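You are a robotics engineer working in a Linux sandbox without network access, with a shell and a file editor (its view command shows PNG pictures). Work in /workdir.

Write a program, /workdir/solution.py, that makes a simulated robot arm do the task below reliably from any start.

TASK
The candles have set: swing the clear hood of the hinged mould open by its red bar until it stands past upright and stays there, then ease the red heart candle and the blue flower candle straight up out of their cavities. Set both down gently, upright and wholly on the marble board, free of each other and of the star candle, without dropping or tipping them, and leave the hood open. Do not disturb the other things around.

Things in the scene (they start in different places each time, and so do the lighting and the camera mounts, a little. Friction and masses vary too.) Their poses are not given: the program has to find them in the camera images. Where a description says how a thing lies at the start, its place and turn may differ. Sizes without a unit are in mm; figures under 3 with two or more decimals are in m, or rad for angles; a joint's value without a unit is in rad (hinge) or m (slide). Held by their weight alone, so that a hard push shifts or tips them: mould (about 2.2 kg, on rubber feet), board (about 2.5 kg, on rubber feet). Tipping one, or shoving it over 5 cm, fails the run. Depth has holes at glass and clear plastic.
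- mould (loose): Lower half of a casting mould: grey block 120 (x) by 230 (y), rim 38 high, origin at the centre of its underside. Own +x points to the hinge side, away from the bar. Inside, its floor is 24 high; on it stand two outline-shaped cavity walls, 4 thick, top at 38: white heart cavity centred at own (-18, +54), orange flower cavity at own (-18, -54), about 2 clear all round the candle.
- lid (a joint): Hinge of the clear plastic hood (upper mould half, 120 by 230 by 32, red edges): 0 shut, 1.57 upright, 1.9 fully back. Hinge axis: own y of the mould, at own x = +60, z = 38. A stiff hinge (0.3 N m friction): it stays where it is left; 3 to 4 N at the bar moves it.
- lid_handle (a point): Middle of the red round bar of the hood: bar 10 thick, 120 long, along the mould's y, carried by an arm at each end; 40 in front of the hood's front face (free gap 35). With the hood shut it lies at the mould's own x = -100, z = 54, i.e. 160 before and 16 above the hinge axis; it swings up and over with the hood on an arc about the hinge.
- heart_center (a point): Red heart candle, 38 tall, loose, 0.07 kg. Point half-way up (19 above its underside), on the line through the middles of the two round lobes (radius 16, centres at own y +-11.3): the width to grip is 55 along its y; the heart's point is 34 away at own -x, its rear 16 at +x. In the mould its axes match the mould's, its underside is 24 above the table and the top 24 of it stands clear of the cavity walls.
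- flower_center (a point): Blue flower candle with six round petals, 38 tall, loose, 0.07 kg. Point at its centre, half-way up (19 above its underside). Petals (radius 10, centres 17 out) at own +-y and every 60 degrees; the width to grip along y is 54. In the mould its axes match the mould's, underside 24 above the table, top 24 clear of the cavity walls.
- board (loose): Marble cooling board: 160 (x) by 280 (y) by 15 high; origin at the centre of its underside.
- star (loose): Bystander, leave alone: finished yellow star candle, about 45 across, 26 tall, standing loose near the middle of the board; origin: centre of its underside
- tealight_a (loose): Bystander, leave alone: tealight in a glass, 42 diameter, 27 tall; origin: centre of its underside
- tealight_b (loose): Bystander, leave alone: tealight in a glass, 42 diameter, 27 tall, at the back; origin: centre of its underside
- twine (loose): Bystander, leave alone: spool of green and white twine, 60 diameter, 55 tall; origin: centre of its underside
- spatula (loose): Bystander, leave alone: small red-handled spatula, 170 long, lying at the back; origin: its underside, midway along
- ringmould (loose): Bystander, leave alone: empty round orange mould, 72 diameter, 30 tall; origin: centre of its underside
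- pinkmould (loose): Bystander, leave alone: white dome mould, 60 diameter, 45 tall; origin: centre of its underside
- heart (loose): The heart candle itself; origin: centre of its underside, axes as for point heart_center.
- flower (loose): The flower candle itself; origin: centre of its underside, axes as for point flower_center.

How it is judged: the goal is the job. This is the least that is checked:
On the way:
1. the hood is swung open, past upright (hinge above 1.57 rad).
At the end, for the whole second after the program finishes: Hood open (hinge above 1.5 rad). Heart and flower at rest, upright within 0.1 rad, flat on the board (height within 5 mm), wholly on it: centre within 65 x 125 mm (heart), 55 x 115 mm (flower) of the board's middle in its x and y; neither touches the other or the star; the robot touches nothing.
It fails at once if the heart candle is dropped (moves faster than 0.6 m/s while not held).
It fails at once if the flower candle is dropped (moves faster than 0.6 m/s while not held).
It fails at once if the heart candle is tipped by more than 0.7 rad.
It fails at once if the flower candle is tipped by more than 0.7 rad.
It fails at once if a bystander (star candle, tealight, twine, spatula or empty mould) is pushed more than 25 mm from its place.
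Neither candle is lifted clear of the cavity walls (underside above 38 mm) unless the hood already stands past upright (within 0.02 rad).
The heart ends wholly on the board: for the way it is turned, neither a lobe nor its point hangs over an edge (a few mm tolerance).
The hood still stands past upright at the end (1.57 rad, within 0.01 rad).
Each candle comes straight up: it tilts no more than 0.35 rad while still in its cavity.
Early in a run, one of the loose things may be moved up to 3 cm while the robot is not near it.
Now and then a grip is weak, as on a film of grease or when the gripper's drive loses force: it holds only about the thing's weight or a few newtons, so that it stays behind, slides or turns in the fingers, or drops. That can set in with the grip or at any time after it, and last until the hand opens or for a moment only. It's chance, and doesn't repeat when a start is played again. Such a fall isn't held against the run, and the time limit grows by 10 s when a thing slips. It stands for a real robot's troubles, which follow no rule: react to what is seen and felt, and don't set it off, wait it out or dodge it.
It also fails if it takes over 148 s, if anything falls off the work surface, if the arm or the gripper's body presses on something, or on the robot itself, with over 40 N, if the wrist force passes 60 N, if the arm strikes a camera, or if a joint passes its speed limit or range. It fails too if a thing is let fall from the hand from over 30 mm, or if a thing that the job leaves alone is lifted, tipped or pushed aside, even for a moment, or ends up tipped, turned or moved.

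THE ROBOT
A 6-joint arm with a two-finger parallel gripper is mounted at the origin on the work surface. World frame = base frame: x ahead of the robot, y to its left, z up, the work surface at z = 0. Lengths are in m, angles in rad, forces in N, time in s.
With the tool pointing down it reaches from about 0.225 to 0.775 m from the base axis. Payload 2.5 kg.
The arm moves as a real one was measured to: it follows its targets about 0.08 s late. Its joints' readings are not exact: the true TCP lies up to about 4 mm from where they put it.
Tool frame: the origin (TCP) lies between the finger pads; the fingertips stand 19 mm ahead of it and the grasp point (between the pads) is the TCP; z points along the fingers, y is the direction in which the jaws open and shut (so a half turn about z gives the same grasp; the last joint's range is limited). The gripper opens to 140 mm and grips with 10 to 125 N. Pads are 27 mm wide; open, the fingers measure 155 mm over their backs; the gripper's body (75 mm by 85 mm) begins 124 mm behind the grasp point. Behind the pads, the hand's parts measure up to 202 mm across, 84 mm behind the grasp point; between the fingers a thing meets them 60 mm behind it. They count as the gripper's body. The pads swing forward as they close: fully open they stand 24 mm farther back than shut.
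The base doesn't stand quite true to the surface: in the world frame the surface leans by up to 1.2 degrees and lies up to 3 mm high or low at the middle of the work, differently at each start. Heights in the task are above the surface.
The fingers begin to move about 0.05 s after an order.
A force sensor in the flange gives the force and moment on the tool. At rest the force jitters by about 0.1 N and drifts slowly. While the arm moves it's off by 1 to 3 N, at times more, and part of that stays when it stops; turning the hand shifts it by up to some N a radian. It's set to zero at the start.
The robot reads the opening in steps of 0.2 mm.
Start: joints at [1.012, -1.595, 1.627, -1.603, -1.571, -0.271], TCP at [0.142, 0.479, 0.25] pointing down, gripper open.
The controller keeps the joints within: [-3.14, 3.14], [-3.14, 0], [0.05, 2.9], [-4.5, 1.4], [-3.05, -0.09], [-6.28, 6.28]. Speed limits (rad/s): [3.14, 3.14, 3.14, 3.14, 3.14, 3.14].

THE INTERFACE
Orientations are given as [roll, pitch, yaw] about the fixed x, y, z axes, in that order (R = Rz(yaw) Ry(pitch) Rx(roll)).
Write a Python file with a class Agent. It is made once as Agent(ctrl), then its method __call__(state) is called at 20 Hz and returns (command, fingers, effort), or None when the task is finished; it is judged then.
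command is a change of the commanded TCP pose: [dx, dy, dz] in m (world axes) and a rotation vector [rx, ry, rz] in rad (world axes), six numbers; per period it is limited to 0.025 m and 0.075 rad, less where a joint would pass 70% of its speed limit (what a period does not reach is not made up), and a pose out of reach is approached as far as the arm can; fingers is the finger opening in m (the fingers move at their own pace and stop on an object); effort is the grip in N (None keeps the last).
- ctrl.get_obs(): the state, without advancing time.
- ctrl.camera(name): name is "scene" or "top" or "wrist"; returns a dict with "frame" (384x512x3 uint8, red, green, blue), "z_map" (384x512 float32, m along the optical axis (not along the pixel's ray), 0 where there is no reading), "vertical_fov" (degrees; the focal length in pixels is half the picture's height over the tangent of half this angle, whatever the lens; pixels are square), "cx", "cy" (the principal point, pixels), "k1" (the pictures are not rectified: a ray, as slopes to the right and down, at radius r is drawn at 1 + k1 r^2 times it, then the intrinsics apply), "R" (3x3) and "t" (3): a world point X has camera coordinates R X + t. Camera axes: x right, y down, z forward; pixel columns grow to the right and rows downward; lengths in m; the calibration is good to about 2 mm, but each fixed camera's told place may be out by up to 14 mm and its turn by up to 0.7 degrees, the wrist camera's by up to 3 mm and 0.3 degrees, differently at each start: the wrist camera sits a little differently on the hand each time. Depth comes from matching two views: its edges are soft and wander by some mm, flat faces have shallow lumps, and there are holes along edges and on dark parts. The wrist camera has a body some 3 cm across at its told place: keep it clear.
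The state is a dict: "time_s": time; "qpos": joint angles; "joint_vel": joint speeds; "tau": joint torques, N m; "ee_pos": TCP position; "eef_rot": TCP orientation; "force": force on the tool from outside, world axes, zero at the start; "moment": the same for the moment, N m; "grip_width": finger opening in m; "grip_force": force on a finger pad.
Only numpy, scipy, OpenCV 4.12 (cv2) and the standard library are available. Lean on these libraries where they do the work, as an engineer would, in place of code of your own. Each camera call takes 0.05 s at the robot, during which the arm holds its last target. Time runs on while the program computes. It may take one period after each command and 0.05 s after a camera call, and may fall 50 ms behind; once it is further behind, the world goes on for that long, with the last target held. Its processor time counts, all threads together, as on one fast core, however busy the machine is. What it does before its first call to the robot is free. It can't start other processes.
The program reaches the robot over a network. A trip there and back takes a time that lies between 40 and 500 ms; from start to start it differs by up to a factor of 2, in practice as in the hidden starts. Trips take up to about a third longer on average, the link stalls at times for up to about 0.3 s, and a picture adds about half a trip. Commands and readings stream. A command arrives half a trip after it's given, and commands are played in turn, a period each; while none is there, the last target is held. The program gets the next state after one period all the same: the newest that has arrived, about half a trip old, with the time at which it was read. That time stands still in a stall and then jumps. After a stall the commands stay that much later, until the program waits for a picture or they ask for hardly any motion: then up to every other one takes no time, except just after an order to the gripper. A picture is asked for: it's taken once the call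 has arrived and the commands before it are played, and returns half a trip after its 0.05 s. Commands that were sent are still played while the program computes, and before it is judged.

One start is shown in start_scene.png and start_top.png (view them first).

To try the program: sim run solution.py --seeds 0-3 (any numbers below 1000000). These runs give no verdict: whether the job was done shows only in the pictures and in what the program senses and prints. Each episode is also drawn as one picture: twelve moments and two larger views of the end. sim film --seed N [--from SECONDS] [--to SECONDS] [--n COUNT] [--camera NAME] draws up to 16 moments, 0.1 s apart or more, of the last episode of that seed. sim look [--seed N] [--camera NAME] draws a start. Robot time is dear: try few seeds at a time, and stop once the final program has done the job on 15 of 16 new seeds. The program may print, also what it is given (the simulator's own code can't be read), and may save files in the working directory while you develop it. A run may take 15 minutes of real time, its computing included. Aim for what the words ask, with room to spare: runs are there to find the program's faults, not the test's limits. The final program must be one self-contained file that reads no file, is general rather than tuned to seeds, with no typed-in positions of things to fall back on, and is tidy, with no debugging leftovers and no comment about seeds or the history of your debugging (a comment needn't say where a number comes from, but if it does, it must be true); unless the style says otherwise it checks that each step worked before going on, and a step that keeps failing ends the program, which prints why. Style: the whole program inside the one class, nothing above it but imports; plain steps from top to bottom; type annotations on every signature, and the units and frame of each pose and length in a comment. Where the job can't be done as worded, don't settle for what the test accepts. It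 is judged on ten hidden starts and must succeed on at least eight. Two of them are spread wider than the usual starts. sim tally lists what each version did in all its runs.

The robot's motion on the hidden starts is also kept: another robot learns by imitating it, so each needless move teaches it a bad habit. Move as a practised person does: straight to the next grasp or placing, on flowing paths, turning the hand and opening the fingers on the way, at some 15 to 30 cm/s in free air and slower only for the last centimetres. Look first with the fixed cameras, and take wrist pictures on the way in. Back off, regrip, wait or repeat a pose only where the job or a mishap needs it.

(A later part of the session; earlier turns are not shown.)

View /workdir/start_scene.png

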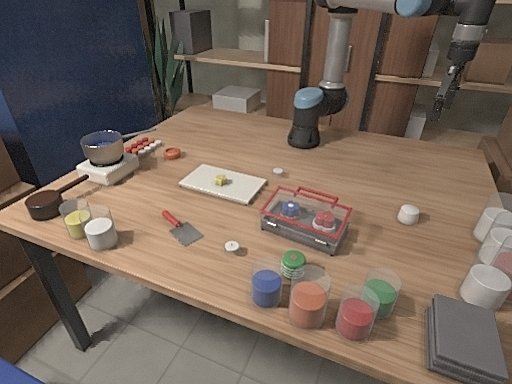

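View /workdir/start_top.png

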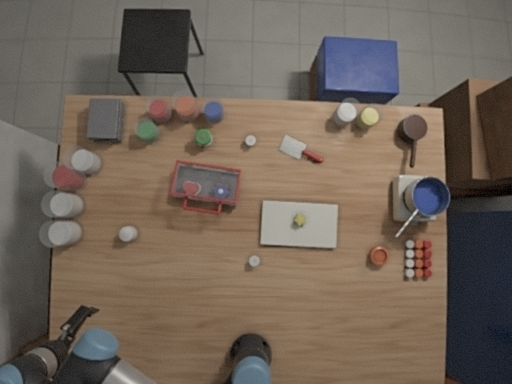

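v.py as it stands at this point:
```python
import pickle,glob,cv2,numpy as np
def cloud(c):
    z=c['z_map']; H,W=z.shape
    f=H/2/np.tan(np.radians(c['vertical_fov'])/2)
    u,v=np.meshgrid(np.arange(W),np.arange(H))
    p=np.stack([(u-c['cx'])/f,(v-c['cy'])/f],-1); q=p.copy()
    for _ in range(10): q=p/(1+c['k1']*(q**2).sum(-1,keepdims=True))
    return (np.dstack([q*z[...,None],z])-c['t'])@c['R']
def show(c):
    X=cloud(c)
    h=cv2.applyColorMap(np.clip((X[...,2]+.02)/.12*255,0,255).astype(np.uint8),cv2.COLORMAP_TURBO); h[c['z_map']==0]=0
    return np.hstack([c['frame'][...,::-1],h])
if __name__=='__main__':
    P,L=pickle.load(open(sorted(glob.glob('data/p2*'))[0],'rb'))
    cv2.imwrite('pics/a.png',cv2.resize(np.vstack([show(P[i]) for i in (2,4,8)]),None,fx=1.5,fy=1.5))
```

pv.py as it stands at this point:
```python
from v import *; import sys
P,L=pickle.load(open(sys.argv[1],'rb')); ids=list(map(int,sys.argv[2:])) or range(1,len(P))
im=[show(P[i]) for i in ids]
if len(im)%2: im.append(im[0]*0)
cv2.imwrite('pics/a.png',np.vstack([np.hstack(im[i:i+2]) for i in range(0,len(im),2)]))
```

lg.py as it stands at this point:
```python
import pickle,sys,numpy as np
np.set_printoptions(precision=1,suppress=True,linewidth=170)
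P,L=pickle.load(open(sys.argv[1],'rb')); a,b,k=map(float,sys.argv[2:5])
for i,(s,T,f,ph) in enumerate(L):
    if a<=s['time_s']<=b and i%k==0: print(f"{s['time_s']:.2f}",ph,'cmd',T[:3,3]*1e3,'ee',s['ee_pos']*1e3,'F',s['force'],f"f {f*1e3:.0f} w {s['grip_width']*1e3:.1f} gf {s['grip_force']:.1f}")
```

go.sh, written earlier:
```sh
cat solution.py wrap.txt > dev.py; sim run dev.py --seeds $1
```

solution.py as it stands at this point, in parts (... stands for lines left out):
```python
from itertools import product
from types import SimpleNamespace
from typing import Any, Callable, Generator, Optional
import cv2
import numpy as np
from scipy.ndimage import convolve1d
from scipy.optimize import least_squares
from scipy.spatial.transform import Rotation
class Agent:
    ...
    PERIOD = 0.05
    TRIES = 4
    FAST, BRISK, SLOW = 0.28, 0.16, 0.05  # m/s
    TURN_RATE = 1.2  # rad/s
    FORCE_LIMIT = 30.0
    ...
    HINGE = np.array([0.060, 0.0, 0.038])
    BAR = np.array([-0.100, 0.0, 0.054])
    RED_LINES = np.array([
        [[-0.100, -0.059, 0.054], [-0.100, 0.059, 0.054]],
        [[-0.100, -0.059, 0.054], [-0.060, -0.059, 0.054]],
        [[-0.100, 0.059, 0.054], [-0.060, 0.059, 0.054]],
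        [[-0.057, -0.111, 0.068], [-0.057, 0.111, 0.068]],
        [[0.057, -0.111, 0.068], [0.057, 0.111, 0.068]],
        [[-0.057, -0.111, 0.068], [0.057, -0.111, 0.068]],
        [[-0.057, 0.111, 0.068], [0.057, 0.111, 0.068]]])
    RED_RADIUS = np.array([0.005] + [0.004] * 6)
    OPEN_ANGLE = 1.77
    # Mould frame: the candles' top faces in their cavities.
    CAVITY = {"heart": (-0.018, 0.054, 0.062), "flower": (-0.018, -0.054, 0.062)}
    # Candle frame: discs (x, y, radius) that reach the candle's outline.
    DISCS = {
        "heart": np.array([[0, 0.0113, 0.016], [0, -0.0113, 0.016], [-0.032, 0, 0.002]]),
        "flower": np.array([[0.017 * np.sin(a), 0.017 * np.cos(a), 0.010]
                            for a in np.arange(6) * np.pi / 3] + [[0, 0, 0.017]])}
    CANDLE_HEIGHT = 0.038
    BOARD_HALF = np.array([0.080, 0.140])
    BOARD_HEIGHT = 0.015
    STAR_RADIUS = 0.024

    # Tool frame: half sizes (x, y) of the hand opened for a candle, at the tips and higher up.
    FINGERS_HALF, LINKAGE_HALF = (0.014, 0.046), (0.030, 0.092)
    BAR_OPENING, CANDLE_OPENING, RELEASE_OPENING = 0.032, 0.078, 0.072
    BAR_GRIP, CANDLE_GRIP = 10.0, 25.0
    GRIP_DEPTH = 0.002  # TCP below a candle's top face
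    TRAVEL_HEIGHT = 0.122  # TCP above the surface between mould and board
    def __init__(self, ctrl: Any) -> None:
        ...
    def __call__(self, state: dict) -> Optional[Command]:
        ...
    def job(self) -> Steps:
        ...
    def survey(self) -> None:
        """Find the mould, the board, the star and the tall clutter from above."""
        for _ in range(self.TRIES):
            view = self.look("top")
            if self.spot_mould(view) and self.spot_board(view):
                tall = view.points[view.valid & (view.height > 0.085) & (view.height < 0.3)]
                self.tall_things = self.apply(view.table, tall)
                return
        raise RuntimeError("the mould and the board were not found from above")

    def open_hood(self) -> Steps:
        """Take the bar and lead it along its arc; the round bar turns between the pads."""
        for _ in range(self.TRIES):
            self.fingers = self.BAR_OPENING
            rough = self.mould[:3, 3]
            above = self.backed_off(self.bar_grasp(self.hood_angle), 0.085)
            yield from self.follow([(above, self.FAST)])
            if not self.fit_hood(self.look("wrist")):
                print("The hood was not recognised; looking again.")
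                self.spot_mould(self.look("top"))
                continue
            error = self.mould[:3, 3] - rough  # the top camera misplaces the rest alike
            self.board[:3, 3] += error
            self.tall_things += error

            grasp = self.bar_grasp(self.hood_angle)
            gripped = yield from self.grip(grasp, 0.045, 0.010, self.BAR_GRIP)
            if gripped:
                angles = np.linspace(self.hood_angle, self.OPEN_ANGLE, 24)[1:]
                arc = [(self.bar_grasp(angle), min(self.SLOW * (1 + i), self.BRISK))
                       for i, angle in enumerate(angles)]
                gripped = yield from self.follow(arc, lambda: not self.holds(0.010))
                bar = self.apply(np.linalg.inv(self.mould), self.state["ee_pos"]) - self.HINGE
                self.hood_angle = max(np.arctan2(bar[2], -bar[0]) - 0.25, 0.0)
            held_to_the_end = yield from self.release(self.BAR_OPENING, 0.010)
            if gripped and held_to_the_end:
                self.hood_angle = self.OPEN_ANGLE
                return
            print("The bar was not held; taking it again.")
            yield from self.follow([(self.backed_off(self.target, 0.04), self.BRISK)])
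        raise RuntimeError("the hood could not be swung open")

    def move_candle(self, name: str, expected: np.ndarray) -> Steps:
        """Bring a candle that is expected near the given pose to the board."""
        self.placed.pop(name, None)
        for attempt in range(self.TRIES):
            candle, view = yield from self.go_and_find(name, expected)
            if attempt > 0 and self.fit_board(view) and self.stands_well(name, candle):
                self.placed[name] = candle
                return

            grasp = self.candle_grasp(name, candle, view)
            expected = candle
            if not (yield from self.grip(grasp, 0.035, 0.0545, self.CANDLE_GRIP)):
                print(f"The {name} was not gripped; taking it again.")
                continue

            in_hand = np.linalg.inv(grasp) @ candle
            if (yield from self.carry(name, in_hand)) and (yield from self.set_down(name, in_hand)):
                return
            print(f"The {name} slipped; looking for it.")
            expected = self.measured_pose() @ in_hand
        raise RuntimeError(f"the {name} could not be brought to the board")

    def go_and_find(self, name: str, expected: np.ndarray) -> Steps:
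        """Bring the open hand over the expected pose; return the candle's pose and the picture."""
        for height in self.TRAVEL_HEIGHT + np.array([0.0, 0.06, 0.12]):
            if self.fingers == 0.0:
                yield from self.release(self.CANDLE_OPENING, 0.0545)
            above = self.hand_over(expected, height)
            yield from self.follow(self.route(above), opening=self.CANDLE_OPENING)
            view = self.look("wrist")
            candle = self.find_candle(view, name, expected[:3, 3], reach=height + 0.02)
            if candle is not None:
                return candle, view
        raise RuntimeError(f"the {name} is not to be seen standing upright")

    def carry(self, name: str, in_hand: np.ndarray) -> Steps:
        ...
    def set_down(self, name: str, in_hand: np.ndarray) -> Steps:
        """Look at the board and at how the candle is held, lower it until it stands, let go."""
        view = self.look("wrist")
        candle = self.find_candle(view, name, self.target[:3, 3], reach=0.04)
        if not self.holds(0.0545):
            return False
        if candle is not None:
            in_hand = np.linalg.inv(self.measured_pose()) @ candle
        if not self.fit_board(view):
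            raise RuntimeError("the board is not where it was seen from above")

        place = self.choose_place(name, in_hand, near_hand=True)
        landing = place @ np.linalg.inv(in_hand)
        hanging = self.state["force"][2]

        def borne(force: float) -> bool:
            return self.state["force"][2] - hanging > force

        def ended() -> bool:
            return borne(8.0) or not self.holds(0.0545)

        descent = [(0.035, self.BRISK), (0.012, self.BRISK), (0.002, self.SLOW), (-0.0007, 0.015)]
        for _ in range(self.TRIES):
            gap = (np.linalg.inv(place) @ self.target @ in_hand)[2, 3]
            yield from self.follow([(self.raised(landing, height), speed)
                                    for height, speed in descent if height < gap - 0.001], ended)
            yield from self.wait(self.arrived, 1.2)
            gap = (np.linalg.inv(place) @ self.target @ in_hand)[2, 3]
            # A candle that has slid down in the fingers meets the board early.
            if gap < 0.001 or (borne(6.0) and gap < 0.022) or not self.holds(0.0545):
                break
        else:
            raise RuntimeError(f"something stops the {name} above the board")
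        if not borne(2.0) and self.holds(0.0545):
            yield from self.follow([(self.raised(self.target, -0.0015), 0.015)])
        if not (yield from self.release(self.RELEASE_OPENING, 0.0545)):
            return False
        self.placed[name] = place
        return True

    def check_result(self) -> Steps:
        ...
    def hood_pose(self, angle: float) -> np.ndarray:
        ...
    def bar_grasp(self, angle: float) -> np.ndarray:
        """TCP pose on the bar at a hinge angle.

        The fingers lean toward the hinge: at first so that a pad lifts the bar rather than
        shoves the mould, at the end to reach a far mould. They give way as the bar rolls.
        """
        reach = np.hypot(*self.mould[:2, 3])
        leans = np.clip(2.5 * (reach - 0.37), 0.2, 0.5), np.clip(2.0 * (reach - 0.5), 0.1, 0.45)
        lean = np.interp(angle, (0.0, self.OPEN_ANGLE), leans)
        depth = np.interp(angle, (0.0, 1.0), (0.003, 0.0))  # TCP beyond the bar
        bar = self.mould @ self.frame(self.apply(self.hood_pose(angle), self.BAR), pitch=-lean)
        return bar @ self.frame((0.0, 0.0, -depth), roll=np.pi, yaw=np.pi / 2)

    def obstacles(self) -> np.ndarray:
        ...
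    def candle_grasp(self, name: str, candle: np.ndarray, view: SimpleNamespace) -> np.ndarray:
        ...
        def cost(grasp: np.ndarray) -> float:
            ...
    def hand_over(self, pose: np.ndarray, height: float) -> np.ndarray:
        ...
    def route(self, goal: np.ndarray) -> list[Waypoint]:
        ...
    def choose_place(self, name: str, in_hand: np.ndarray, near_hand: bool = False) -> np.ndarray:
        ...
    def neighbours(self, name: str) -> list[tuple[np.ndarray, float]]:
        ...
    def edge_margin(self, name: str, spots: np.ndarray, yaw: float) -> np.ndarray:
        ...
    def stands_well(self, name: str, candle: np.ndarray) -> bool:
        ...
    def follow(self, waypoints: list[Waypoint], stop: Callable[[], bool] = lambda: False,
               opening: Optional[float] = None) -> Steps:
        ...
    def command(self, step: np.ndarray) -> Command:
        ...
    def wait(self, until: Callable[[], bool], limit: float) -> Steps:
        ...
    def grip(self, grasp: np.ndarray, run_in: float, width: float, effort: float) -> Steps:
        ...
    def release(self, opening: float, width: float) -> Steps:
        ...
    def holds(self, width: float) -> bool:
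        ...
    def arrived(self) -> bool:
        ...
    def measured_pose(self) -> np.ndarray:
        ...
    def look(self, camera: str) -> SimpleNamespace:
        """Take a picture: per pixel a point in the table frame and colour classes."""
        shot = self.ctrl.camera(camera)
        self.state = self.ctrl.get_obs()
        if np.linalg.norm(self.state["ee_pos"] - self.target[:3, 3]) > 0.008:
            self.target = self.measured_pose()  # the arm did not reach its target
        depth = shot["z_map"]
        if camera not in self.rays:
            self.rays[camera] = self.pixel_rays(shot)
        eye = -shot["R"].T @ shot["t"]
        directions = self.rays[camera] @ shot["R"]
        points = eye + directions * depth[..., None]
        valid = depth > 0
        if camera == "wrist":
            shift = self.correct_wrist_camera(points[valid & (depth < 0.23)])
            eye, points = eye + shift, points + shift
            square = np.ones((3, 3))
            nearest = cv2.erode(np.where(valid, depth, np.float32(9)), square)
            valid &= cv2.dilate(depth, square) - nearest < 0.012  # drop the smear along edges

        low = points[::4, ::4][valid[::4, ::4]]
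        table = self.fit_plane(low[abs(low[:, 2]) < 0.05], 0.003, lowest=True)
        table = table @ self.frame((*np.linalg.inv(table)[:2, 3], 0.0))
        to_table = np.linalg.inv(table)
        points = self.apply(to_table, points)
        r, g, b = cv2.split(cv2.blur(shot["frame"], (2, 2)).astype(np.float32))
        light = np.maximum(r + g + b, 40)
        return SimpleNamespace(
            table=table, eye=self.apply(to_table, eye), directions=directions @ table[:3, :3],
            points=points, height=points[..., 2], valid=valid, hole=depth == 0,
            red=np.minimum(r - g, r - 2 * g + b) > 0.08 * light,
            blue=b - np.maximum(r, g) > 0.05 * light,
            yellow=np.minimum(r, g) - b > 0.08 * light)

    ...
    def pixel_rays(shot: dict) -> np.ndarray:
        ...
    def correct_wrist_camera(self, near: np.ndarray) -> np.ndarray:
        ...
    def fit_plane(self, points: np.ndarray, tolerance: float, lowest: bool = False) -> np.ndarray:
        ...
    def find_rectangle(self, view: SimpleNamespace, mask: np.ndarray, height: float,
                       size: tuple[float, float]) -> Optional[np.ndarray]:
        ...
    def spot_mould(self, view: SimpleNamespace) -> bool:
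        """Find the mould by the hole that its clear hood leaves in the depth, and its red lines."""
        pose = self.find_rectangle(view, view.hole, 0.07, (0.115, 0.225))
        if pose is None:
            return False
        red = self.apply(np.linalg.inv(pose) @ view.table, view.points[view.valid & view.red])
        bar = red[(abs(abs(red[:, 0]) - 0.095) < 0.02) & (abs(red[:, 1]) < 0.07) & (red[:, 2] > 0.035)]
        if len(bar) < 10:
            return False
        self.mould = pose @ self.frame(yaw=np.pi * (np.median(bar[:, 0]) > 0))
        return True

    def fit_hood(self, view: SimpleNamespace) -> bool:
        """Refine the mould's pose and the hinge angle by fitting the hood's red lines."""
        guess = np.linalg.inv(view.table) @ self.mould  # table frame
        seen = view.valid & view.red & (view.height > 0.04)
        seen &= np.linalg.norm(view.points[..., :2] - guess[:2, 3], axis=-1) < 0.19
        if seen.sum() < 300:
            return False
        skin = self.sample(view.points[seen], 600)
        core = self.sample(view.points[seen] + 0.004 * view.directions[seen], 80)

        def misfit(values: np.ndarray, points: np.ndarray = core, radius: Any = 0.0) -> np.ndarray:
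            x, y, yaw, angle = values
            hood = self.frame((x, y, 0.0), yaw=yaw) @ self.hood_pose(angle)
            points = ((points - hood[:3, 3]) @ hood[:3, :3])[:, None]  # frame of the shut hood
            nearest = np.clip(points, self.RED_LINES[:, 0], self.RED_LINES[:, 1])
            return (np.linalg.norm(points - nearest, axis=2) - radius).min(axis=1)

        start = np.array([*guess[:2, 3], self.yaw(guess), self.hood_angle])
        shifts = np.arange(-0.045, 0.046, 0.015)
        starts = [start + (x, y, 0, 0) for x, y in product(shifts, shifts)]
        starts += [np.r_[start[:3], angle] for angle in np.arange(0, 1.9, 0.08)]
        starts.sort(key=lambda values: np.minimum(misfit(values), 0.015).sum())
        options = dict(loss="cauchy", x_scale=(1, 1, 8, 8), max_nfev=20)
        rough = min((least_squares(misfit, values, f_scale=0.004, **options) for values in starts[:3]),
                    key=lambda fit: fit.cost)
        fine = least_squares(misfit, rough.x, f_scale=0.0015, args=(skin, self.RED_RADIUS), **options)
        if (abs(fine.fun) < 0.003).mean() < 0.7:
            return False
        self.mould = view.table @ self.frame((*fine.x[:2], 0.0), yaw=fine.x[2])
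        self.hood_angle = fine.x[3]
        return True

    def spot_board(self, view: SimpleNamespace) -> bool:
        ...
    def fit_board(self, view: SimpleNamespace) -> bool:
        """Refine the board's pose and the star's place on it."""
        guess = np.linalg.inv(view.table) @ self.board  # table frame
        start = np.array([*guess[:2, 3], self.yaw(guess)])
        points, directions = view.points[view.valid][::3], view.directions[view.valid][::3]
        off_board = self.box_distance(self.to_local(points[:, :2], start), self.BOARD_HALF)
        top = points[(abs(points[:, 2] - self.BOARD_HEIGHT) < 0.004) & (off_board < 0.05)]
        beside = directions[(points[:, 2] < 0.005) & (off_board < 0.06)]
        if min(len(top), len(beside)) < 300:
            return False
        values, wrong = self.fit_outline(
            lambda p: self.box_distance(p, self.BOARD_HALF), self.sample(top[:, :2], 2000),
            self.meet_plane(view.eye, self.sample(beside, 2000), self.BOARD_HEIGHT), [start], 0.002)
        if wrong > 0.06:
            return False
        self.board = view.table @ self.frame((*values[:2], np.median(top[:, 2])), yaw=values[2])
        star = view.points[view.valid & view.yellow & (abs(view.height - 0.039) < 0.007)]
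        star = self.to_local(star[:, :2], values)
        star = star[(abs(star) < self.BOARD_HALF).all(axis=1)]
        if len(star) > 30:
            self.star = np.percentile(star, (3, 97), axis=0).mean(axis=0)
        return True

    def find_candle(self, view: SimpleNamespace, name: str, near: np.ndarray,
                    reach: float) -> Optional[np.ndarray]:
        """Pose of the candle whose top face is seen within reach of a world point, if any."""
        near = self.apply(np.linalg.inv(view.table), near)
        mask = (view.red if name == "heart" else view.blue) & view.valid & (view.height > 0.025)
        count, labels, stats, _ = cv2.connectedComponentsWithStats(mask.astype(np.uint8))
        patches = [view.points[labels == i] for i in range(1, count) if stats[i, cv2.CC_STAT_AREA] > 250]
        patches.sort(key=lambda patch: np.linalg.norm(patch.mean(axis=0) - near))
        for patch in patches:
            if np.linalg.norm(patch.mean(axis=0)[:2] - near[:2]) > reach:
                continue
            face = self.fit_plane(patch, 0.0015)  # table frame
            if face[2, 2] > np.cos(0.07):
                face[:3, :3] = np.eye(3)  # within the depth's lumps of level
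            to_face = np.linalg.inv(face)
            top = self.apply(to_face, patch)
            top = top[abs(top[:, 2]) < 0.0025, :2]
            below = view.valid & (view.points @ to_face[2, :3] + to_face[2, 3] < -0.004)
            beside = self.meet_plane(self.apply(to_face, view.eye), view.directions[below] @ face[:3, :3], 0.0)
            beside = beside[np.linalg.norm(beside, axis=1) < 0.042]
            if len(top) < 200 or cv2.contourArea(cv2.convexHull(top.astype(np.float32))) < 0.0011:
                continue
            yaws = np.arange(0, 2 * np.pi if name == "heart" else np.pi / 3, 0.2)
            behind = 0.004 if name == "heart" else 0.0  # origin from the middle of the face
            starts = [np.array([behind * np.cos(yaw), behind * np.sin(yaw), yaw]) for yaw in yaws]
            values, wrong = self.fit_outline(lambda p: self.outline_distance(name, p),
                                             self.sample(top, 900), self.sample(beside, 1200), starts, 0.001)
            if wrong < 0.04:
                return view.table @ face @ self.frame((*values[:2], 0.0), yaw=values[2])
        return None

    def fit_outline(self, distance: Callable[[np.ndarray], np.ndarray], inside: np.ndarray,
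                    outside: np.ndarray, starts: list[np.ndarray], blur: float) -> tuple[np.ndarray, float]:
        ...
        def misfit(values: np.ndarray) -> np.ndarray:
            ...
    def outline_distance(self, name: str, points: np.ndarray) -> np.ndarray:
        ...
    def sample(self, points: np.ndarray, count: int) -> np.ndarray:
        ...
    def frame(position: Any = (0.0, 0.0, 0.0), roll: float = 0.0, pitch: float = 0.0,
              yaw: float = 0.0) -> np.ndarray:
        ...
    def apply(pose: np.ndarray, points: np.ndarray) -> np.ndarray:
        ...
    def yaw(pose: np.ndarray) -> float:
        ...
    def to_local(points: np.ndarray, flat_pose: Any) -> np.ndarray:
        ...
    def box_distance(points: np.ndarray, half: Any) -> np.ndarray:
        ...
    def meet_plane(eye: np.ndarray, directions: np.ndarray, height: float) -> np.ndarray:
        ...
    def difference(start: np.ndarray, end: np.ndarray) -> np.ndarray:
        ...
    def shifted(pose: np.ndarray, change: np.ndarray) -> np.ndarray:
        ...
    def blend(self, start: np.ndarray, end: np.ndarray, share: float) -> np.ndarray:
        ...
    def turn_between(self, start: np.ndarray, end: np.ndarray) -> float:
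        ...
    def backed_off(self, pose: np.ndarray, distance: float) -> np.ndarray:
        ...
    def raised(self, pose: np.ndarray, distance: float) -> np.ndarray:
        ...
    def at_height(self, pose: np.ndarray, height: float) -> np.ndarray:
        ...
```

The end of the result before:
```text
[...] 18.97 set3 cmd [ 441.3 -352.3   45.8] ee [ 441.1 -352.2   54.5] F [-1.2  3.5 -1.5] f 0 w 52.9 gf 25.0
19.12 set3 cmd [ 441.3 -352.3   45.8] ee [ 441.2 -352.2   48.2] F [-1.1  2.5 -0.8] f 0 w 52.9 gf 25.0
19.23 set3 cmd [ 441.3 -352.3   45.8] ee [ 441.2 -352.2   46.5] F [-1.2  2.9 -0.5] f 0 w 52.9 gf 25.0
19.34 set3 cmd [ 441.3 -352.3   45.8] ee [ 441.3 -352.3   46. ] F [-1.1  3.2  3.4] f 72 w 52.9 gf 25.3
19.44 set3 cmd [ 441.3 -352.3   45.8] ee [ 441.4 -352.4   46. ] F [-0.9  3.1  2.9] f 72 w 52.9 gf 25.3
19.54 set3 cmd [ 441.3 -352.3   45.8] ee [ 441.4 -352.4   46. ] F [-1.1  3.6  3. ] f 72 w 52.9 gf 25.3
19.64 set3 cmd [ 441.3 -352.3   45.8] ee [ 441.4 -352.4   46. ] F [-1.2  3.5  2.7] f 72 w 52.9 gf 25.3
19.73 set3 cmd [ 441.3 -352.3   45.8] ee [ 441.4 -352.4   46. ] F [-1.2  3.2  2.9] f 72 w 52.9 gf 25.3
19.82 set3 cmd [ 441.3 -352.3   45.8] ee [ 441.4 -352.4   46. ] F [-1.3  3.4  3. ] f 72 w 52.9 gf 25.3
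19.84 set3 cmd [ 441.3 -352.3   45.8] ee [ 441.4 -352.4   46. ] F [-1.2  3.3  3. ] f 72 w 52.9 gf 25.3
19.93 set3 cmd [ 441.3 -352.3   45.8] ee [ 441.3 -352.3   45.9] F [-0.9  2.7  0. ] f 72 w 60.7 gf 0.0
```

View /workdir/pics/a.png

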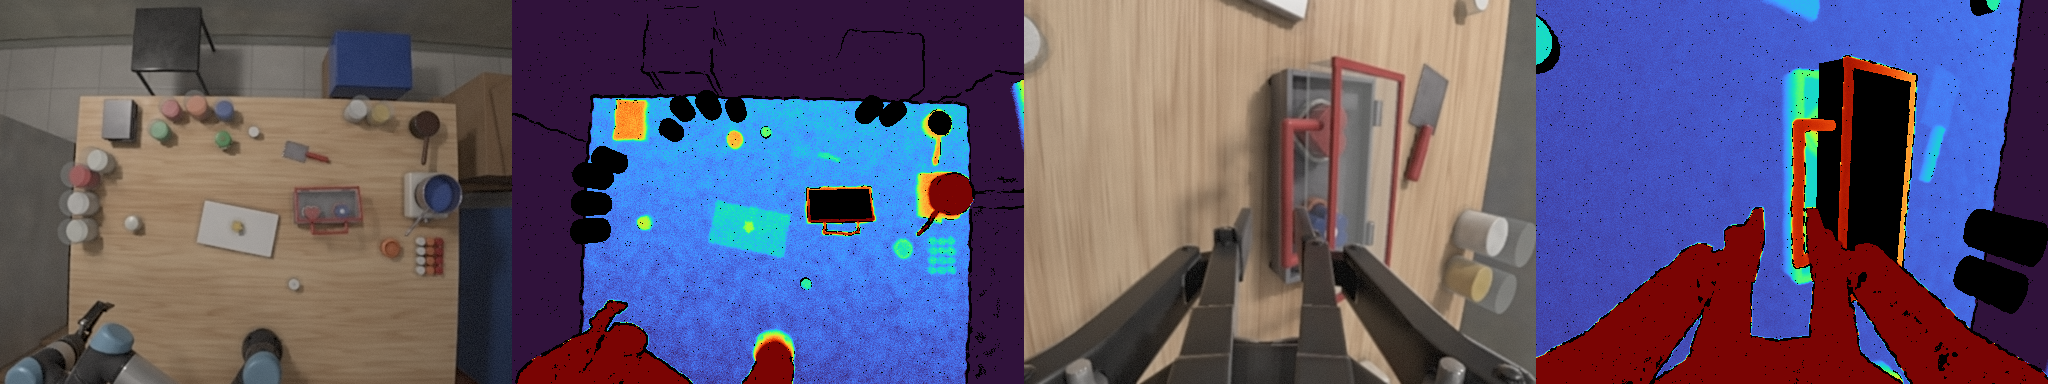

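```bash
cd /workdir; cat > ed.py <<'E'
s=open('solution.py').read()
def rep(a,b):
    global s
    assert s.count(a)==1,(a,s.count(a)); s=s.replace(a,b)
def between(a,b,new):
    global s
    i=s.index(a); j=s.index(b,i); s=s[:i]+new+s[j:]
def save(): open('solution.py','w').write(s)
E
python3 - <<'E'
exec(open('ed.py').read())
between("        bar = red[(abs(abs(","    def fit_hood",'''        red = red[(abs(red[:, :2]) < (0.12, 0.07)).all(axis=1) & (red[:, 2] > 0.035)]
        if len(red) < 20:
            return False
        bar_side = np.percentile(red[:, 0], (3, 97)).sum()  # the bar sticks out
        self.mould = pose @ self.frame(yaw=np.pi * (bar_side > 0))
        return self.fit_hood(view, 0.008)

''')
rep("def fit_hood(self, view: SimpleNamespace) -> bool:","def fit_hood(self, view: SimpleNamespace, tolerance: float) -> bool:")
rep("seen.sum() < 300","seen.sum() < 100")
rep("f_scale=0.0015, args","f_scale=tolerance / 2, args")
rep("(abs(fine.fun) < 0.003)","(abs(fine.fun) < tolerance)")
rep('self.fit_hood(self.look("wrist"))','self.fit_hood(self.look("wrist"), 0.003)')
rep('''                tall = view.points[view.valid & (view.height > 0.085) & (view.height < 0.3)]
                self.tall_things = self.apply(view.table, tall)
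''','''                tall = view.points[view.valid & (view.height > 0.085) & (view.height < 0.22)]
                tall = self.apply(view.table, tall)
                hood = (abs(self.apply(np.linalg.inv(self.mould), tall)[:, :2]) < 0.135).all(axis=1)
                self.tall_things = tall[~hood]
''')
rep("depth = np.interp(angle, (0.0, 1.0), (0.003, 0.0))","depth = np.interp(angle - self.hood_angle, (0.0, 1.0), (0.003, -0.002))")
rep("(0.002, self.SLOW), (-0.0007, 0.015)]","(0.003, self.SLOW), (0.0004, 0.015)]")
rep("if gap < 0.001 or","if gap < 0.0015 or")
rep("self.raised(self.target, -0.0015)","self.raised(self.target, -0.001)")
save()
E
sed -i 's/def fit_hood(s,v):/def fit_hood(s,v,t):/; s/_Base.fit_hood(s,v)/_Base.fit_hood(s,v,t)/' wrap.txt
cat > off2.py <<'E'
from v import *
import time,solution
np.set_printoptions(precision=3,suppress=True,linewidth=150)
class C:
    def camera(s,n): return s.c
    def get_obs(s): return s.c['st']
o=solution.least_squares
def ls(*a,**k):
    global last; last=o(*a,**k); return last
solution.least_squares=ls
for f in sorted(glob.glob('data/r_*')):
    P,L=pickle.load(open(f,'rb')); c=C(); a=solution.Agent(c)
    c.c=P[0]; v=a.look('top'); ok=a.spot_mould(v); m=a.mould.copy(); g=a.hood_angle; q=((abs(last.fun)<.008).mean().round(2),len(last.fun))
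    c.c=P[1]; ok2=a.fit_hood(a.look('wrist'),.003); print(f[-12:],ok,q,round(g,3),ok2,(abs(last.fun)<.003).mean().round(2),round(a.hood_angle,3),(a.mould-m)[:3,3],round(a.yaw(a.mould)-a.yaw(m),3))
E
python3 off2.py
```

```text
21485206.pkl True (np.float64(0.87), 581) 0.01 True 0.88 0.037 [-0.013 -0.008 -0.006] 0.013
21500857.pkl True (np.float64(0.8), 569) 0.241 True 0.94 0.253 [-0.005  0.011 -0.009] 0.009
21501305.pkl True (np.float64(0.81), 511) 0.109 True 0.99 0.131 [-0.015 -0.007 -0.009] 0.002
21501410.pkl True (np.float64(0.81), 505) 0.022 True 0.97 0.076 [ 0.003 -0.02   0.001] -0.002
```

```bash
cd /workdir; python3 - <<'E'
exec(open('ed.py').read())
rep(".mean() < 0.7:",".mean() < 0.6:")
between("        for _ in range(self.TRIES):\n            self.fingers = self.BAR_OPENING","    def move_candle",'''        self.fingers = self.BAR_OPENING
        standoff = 0.085
        for _ in range(self.TRIES + 1):
            above = self.backed_off(self.bar_grasp(self.hood_angle), standoff)
            yield from self.follow([(above, self.FAST)])
            rough = self.mould[:3, 3]
            if not self.fit_hood(self.look("wrist"), 0.003):
                print("The hood was not recognised; looking from farther back.")
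                standoff += 0.04
                continue
            error = self.mould[:3, 3] - rough  # the top camera misplaces the rest alike
            self.board[:3, 3] += error
            self.tall_things += error
            if self.hood_angle > self.OPEN_ENOUGH:
                return

            if (yield from self.grip(self.bar_grasp(self.hood_angle), 0.045, self.BAR_WIDTH, self.BAR_GRIP)):
                angles = np.linspace(self.hood_angle, self.OPEN_ANGLE, 24)[1:]
                arc = [(self.bar_grasp(angle), min(self.SLOW * (1 + i), self.BRISK))
                       for i, angle in enumerate(angles)]
                swung = yield from self.follow(arc, lambda: not self.holds(self.BAR_WIDTH))
                hand = self.apply(np.linalg.inv(self.mould), self.state["ee_pos"]) - self.HINGE
                self.hood_angle = self.OPEN_ANGLE if swung else np.arctan2(hand[2], -hand[0]) - 0.25

            self.fingers = self.BAR_OPENING
            yield from self.wait(lambda: False, 0.2)  # the fingers leave the bar
            mould = self.mould
            seen = self.fit_hood(self.look("scene"), 0.008)
            self.mould = mould  # only the angle is taken from the less exact camera
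            yield from self.release(self.BAR_OPENING, self.BAR_WIDTH)
            if seen and self.hood_angle > self.OPEN_ENOUGH:
                return
            print("The hood is not seen to be open; going to the bar again.")
            yield from self.follow([(self.backed_off(self.target, 0.04), self.BRISK)])
        raise RuntimeError("the hood could not be swung open")

''')
rep("    OPEN_ANGLE = 1.77\n","    OPEN_ANGLE, OPEN_ENOUGH = 1.77, 1.66\n")
rep("    CANDLE_HEIGHT = 0.038\n","    BAR_WIDTH, CANDLE_WIDTH, CANDLE_HEIGHT = 0.010, 0.054, 0.038\n")
s=s.replace("0.0545","self.CANDLE_WIDTH")
rep('''        if not self.holds(self.CANDLE_WIDTH):
            return False
        if candle''','''        coloured = self.apply(view.table, view.points[view.valid & view.colour[name]])
        in_fingers = np.linalg.norm(coloured - self.target[:3, 3], axis=1) < 0.05
        if not self.holds(self.CANDLE_WIDTH) or in_fingers.sum() < 200:
            return False
        if candle''')
rep('''            red=np.minimum(r - g, r - 2 * g + b) > 0.08 * light,
            blue=b - np.maximum(r, g) > 0.05 * light,
            yellow=np.minimum(r, g) - b > 0.08 * light)''','''            colour={"hood": red, "heart": red, "flower": b - np.maximum(r, g) > 0.05 * light,
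                    "star": np.minimum(r, g) - b > 0.08 * light})''')
rep('''        return SimpleNamespace(
''','''        red = np.minimum(r - g, r - 2 * g + b) > 0.08 * light
        return SimpleNamespace(
''')
rep('(view.red if name == "heart" else view.blue)','view.colour[name]')
s=s.replace("view.red",'view.colour["hood"]').replace("view.yellow",'view.colour["star"]')
rep('''        for height in self.TRAVEL_HEIGHT + np.array([0.0, 0.06, 0.12]):
            if self.fingers == 0.0:
                yield from self.release(self.CANDLE_OPENING, self.CANDLE_WIDTH)
            above = self.hand_over(expected, height)
''','''        if self.fingers == 0.0:
            yield from self.release(self.CANDLE_OPENING, self.CANDLE_WIDTH)
        cavity = self.mould @ self.frame(self.CAVITY[name])
        for place, height in ((expected, self.TRAVEL_HEIGHT), (expected, 0.2), (cavity, 0.2)):
            above = self.hand_over(place, height)
''')
rep("self.find_candle(view, name, expected[:3, 3], reach=height + 0.02)","self.find_candle(view, name, place[:3, 3], reach=1.2 * height)")
save()
E
bash go.sh 4-9
```

```text
seed 4: ran (32.78 s, 0.72 s of it while the program computed)
  peaks (forces smoothed over 0.04 s; joint_speed as a share of its limit): {'wrist_N': 17.2, 'joint_speed': 0.36}
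  printed:
    0.4 hood True [ 0.57   0.273 -0.007] -0.18 0.225 shift 0.0
    0.4 board True [ 0.505 -0.231  0.011] 2.98 d [-1. -1.  0.] star [-26.   6.]
    3.0 hood True [ 0.576  0.267 -0.   ] -0.16 0.246 shift -0.8
    7.9 hood True [0.571 0.269 0.011] -0.17 1.739 shift -0.8
    10.7 heart mould [-19.6  54.2  62.6] yaw 0.0 tilt 0.001
    16.2 heart hand [ 0.1  0.6 -1.8] yaw -3.12 tilt 0.007
    16.2 board True [ 0.512 -0.236  0.016] 2.98 d [ 2.  2. -1.] star [-23.   6.]
    18.5 placed [ 5. 90.]
    22.0 flower mould [-20.1 -53.6  61.4] yaw 1.06 tilt 0.001
    26.7 flower hand [ 0.6  0.4 -1.9] yaw 2.1 tilt 0.005
    26.7 board True [ 0.513 -0.237  0.017] 2.98 d [ 0. -1.  1.] star [-22.   5.]
    29.3 placed [ -0. -90.]
    31.2 board True [ 0.513 -0.237  0.017] 2.98 d [-0. -1. -0.] star [-22.   6.]
    31.2 heart board [ 5.7 90.1 38.2] yaw 3.12 tilt 0.005
    31.2 flower board [ -1.1 -89.8  38.2] yaw -2.11 tilt 0.005
    Done: the hood is open and both candles stand on the board.
    /workdir/data/r_21516292.pkl
    {'': 3, 'grip2': 4, 'held2': 16, 'grip4': 8, 'held4': 9, 'set4': 8, 'free': 8, 'grip6': 7, 'held6': 8, 'set6': 12}
seed 5: ran (36.53 s, 0.72 s of it while the program computed)
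  peaks (forces smoothed over 0.04 s; joint_speed as a share of its limit): {'wrist_N': 10.57, 'joint_speed': 0.39}
  printed:
    0.6 hood True [ 0.619 -0.22  -0.012] 0.04 0.032 shift 0.0
    0.6 board True [0.572 0.149 0.009] 2.91 d [-1.  0.  0.] star [0. 0.]
    4.7 hood True [ 0.618 -0.218 -0.009] 0.05 0.075 shift -0.2
    10.2 hood True [ 0.631 -0.228  0.   ] 0.05 1.714 shift -0.2
    13.2 heart mould [-19.7  50.6  64.3] yaw -0.0 tilt 0.006
    18.4 heart hand [ 0.9 -0.8 -1.7] yaw 3.12 tilt 0.009
    18.4 board True [0.567 0.144 0.016] 2.91 d [-3. -8.  3.] star [ 1. -4.]
    21.4 placed [  0. -95.]
    25.1 flower mould [-19.5 -57.7  64.5] yaw 0.0 tilt 0.005
    30.0 flower hand [-0.6 -0.8  4.2] yaw -3.13 tilt 0.008
    30.0 board True [0.567 0.144 0.014] 2.91 d [-0. -1. -1.] star [ 4. -2.]
    32.8 placed [ 0. 90.]
    34.9 board True [0.567 0.144 0.014] 2.91 d [-0.  0. -0.] star [ 4. -3.]
    34.9 heart board [ -0.7 -95.5  38.1] yaw -2.88 tilt 0.008
    34.9 flower board [-0.1 89.9 38.2] yaw -2.86 tilt 0.008
    Done: the hood is open and both candles stand on the board.
    /workdir/data/r_21516328.pkl
    {'': 5, 'grip2': 5, 'held2': 13, 'grip4': 6, 'held4': 8, 'set4': 11, 'free': 8, 'grip6': 7, 'held6': 8, 'set6': 11}
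seed 6: ran (36.07 s, 0.82 s of it while the program computed)
  peaks (forces smoothed over 0.04 s; joint_speed as a share of its limit): {'wrist_N': 15.21, 'joint_speed': 0.36}
  printed:
    0.5 hood True [0.654 0.091 0.004] -0.31 -0.007 shift 0.0
    0.5 board True [ 0.65  -0.288  0.021] 3.06 d [-2. -0.  0.] star [20. -5.]
    4.0 hood True [0.652 0.092 0.003] -0.32 0.037 shift -0.1
    9.4 hood True [0.667 0.092 0.001] -0.31 1.712 shift -0.1
    12.4 heart mould [-16.3  54.1  63.4] yaw -0.02 tilt 0.003
    18.1 heart hand [ 1.3 -0.  -1.3] yaw 3.14 tilt 0.002
    18.1 board True [ 0.648 -0.285  0.018] 3.05 d [-1.  2. -3.] star [18. -5.]
    21.1 placed [-0. 90.]
    24.4 flower mould [-16.7 -53.2  62.3] yaw 1.03 tilt 0.003
    29.1 flower hand [ 0.7  0.8 -1.5] yaw 2.09 tilt 0.001
    29.1 board True [ 0.649 -0.285  0.018] 3.05 d [1. 0. 1.] star [19. -7.]
    32.2 placed [  0. -95.]
    34.4 board True [ 0.649 -0.285  0.018] 3.06 d [-0. -1. -0.] star [19. -6.]
    34.4 heart board [-0.7 90.6 38.2] yaw 2.91 tilt 0.001
    34.4 flower board [ -0.7 -93.8  38.2] yaw -2.31 tilt 0.001
    Done: the hood is open and both candles stand on the board.
    /workdir/data/r_21516541.pkl
    {'': 2, 'grip2': 2, 'held2': 16, 'grip4': 8, 'held4': 9, 'set4': 9, 'free': 9, 'grip6': 8, 'held6': 19, 'set6': 10}
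seed 7: ran (16.25 s, 0.57 s of it while the program computed)
  peaks (forces smoothed over 0.04 s; joint_speed as a share of its limit): {'wrist_N': 15.75, 'joint_speed': 0.43}
  printed:
    0.5 hood True [ 0.503 -0.223 -0.01 ] -0.32 0.013 shift 0.0
    0.5 board True [0.623 0.184 0.014] 0.17 d [1. 0. 0.] star [13. -0.]
    4.2 hood True [ 0.497 -0.218 -0.004] -0.33 0.045 shift -1.9
    9.1 hood False [ 0.497 -0.218 -0.004] -0.33 1.77 shift -1.9
    The hood is not seen to be open; going to the bar again.
    11.0 hood False [ 0.497 -0.218 -0.004] -0.33 1.77 shift -0.9
    The hood was not recognised; looking from farther back.
    12.3 hood False [ 0.497 -0.218 -0.004] -0.33 1.77 shift -1.1
    The hood was not recognised; looking from farther back.
    13.5 hood False [ 0.497 -0.218 -0.004] -0.33 1.77 shift -1.0
    The hood was not recognised; looking from farther back.
    14.7 hood False [ 0.497 -0.218 -0.004] -0.33 1.77 shift -0.9
    The hood was not recognised; looking from farther back.
    Stopped: the hood could not be swung open
    /workdir/data/r_21514712.pkl
    {'': 5, 'grip2': 3, 'held2': 17}
seed 8: ran (38.46 s, 0.81 s of it while the program computed)
  peaks (forces smoothed over 0.04 s; joint_speed as a share of its limit): {'wrist_N': 12.24, 'joint_speed': 0.36}
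  printed:
    0.4 hood True [0.549 0.263 0.004] 0.13 0.0 shift 0.0
    0.4 board True [ 0.592 -0.305  0.02 ] 3.08 d [-1.  1.  0.] star [-7. -3.]
    3.0 hood True [0.543 0.263 0.   ] 0.13 0.044 shift -1.6
    8.0 hood True [ 0.559  0.27  -0.011] 0.13 1.711 shift -1.6
    10.6 heart mould [-16.7  55.4  63.1] yaw -0.01 tilt 0.001
    16.5 heart hand [ 1.2  0.2 -1.4] yaw 3.13 tilt 0.009
    16.5 board True [ 0.591 -0.297  0.017] 3.07 d [4. 7. 1.] star [-3. -0.]
    19.1 placed [ 5. 95.]
    22.9 flower mould [-17.  -52.1  62.4] yaw 0.01 tilt 0.003
    The flower slipped; looking for it.
    27.8 flower mould [-16.6 -52.3  62.5] yaw -0.0 tilt 0.003
    27.8 board False [ 0.591 -0.297  0.017] 3.07 d [0. 0. 0.] star [-3. -0.]
    32.6 flower hand [ 0.1  0.4 -1.4] yaw 3.13 tilt 0.007
    32.6 board True [ 0.591 -0.298  0.017] 3.07 d [-1. -0.  0.] star [-5. -3.]
    35.1 placed [ -0. -90.]
    36.8 board True [ 0.59  -0.297  0.017] 3.07 d [-0.  1. -0.] star [-5. -3.]
    36.8 heart board [ 4.7 94.1 38.1] yaw -2.9 tilt 0.007
    36.8 flower board [ -0.3 -88.3  38. ] yaw -2.94 tilt 0.007
    Done: the hood is open and both candles stand on the board.
    /workdir/data/r_21518607.pkl
    {'': 3, 'grip2': 3, 'held2': 12, 'grip4': 12, 'held4': 13, 'set4': 12, 'free': 13, 'grip6': 12, 'held6': 12, 'grip7': 12, 'held7': 13, 'set7': 12}
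seed 9: ran (34.98 s, 0.67 s of it while the program computed)
  peaks (forces smoothed over 0.04 s; joint_speed as a share of its limit): {'wrist_N': 15.12, 'joint_speed': 0.39}
  printed:
    0.6 hood True [ 0.63  -0.121  0.003] 0.32 0.182 shift 0.0
    0.6 board True [0.51  0.241 0.017] 0.2 d [-1.  1. -0.] star [12. -4.]
    4.6 hood True [ 0.612 -0.126 -0.001] 0.32 0.201 shift 0.8
    9.6 hood True [ 0.612 -0.122 -0.006] 0.32 1.735 shift 0.8
    12.4 heart mould [-18.5  51.7  64.2] yaw -0.02 tilt 0.007
    17.4 heart hand [-0.1 -0.8 -1.6] yaw 3.11 tilt 0.009
    17.4 board True [0.493 0.232 0.016] 0.21 d [ 1. -4.  3.] star [12. -2.]
    20.3 placed [ 0. 95.]
    23.8 flower mould [-17.1 -56.9  64.6] yaw 0.01 tilt 0.007
    28.6 flower hand [-0.4 -1.  -1.8] yaw -3.12 tilt 0.008
    28.6 board True [0.493 0.231 0.015] 0.21 d [-0. -1. -1.] star [12. -5.]
    31.4 placed [  0. -95.]
    33.3 board True [0.492 0.231 0.015] 0.21 d [-1.  0. -0.] star [12. -3.]
    33.3 heart board [ 0.9 95.3 38. ] yaw 0.11 tilt 0.008
    33.3 flower board [ -0.2 -95.1  38.1] yaw 0.11 tilt 0.008
    Done: the hood is open and both candles stand on the board.
    /workdir/data/r_21519423.pkl
    {'': 4, 'grip2': 3, 'held2': 16, 'grip4': 7, 'held4': 7, 'set4': 9, 'free': 9, 'grip6': 8, 'held6': 7, 'set6': 10}
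seed 4 drawn, picture: /workdir/pics/film_14_4.png
seed 5 drawn, picture: /workdir/pics/film_14_5.png
seed 6 drawn, picture: /workdir/pics/film_14_6.png
seed 7 drawn, picture: /workdir/pics/film_14_7.png
seed 8 drawn, picture: /workdir/pics/film_14_8.png
seed 9 drawn, picture: /workdir/pics/film_14_9.png
6 run
```

```bash
cd /workdir; python3 pv.py data/r_21514712.pkl 2 3 4 6; python3 lg.py data/r_21516541.pkl 25.8 27 2; echo; python3 lg.py data/r_21518607.pkl 24.2 27.9 3
```

View /workdir/pics/a.png

```text
25.82 grip6 cmd [620.6  46.8  64.3] ee [620.6  46.8  69.7] F [-5.6 -2.5 -0. ] f 0 w 78.0 gf 0.0
25.87 grip6 cmd [620.6  46.8  64.3] ee [620.6  46.8  67.9] F [-6.5 -2.5  0.1] f 0 w 78.0 gf 0.0
25.95 grip6 cmd [620.6  46.8  64.3] ee [620.6  46.8  65.6] F [-7.  -2.6  0. ] f 0 w 78.0 gf 0.0
26.12 grip6 cmd [620.6  46.8  64.3] ee [620.6  46.8  64.3] F [-6.9 -2.3 -0.1] f 0 w 75.7 gf 0.0
26.22 held6 cmd [620.6  46.8  64.4] ee [620.6  46.8  64.3] F [-10.1  -2.   15.6] f 0 w 52.2 gf 25.2
26.32 held6 cmd [620.6  46.8  65.2] ee [620.8  46.8  64.6] F [-7.2 -2.1  3. ] f 0 w 52.2 gf 24.8
26.43 held6 cmd [620.7  46.8  67.7] ee [620.8  46.8  64.6] F [-6.8 -2.2  3. ] f 0 w 52.2 gf 24.8
26.50 held6 cmd [620.7  46.8  72. ] ee [620.8  46.8  64.6] F [-7.2 -2.3  2.9] f 0 w 52.2 gf 24.8
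26.60 held6 cmd [620.8  46.9  78.2] ee [620.8  46.8  64.6] F [-6.9 -2.3  2.8] f 0 w 52.2 gf 24.8
26.73 held6 cmd [621.   46.9  87.8] ee [620.8  46.8  64.6] F [-7.  -2.3  3. ] f 0 w 52.2 gf 24.8
26.82 held6 cmd [621.2  46.7 101.3] ee [620.8  46.8  64.6] F [-6.8 -2.2  2.7] f 0 w 52.2 gf 24.8
26.92 held6 cmd [620.7  42.8 114.7] ee [620.6  46.8  64.7] F [-6.8 -2.3 -0.7] f 0 w 52.2 gf 24.9
26.99 held6 cmd [618.2  29.7 123.2] ee [620.5  46.8  65.6] F [-6.7 -2.6 -1.2] f 0 w 52.2 gf 24.9

24.35 grip6 cmd [533.5 210.   60.8] ee [533.4 210.   61.1] F [ 9.7  4.8 -0.4] f 0 w 78.0 gf 0.0
24.48 grip6 cmd [533.5 210.   60.8] ee [533.5 210.   60.8] F [ 9.9  4.5 -0. ] f 0 w 75.7 gf 0.0
24.64 held6 cmd [533.5 210.   61.1] ee [533.6 210.   61.1] F [9.2 4.4 3.2] f 0 w 52.2 gf 24.6
24.79 held6 cmd [533.5 210.   64.1] ee [533.6 210.   61. ] F [9.9 4.3 1.6] f 0 w 52.2 gf 25.2
24.94 held6 cmd [533.6 210.   71.2] ee [533.5 210.   60.8] F [9.9 4.4 0.1] f 0 w 53.8 gf 2.4
25.11 held6 cmd [533.6 210.1  84.3] ee [533.5 210.   60.9] F [10.3  4.5 -0.4] f 0 w 53.8 gf 2.3
25.23 held6 cmd [534.  208.9 104.9] ee [533.4 210.   61.6] F [10.   4.5 -0.3] f 0 w 53.8 gf 2.3
25.39 held6 cmd [536.5 192.8 119.6] ee [533.4 210.   66.4] F [10.4  4.2 -0.8] f 0 w 53.8 gf 1.9
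25.56 held6 cmd [542.2 156.3 122.7] ee [533.5 210.   76.6] F [ 9.8  3.8 -1.2] f 0 w 53.4 gf 2.3
25.68 held6 cmd [544.8 139.5 123. ] ee [533.6 210.   90.4] F [10.9  4.3 -0.1] f 0 w 10.8 gf 0.0
25.83 held6 cmd [544.8 139.5 123. ] ee [534.6 205.6 110.5] F [9.8 4.7 0.4] f 78 w 0.0 gf 0.0
26.02 held6 cmd [544.8 139.5 123. ] ee [539.6 174.6 122. ] F [11.   5.7  0.8] f 78 w 0.0 gf 0.0
26.06 held6 cmd [544.8 139.5 123. ] ee [541.1 164.2 122.5] F [11.1  3.9  0.9] f 78 w 0.0 gf 0.0
26.32 held6 cmd [544.8 139.5 123. ] ee [544.8 139.4 123.1] F [10.5  4.7 -0.4] f 78 w 22.3 gf 0.0
26.43 held6 cmd [544.8 139.5 123. ] ee [544.8 139.4 123. ] F [10.4  4.9 -0.3] f 78 w 51.5 gf 0.0
26.57 held6 cmd [544.1 144.  123. ] ee [544.8 139.5 123. ] F [10.3  5.  -0.1] f 78 w 78.0 gf 0.0
26.76 held6 cmd [540.3 168.4 122.8] ee [544.8 139.5 123. ] F [10.6  4.9 -0.3] f 78 w 78.0 gf 0.0
26.90 held6 cmd [535.6 199.1 122.5] ee [544.8 139.5 123. ] F [10.4  4.9 -0.2] f 78 w 78.0 gf 0.0
27.05 held6 cmd [533.9 209.5 122.4] ee [544.6 140.8 123. ] F [10.2  3.6 -0.1] f 78 w 78.0 gf 0.0
27.21 grip7 cmd [533.9 209.9 122.3] ee [542.2 156.4 122.9] F [11.3  2.3 -0.5] f 78 w 78.0 gf 0.0
```

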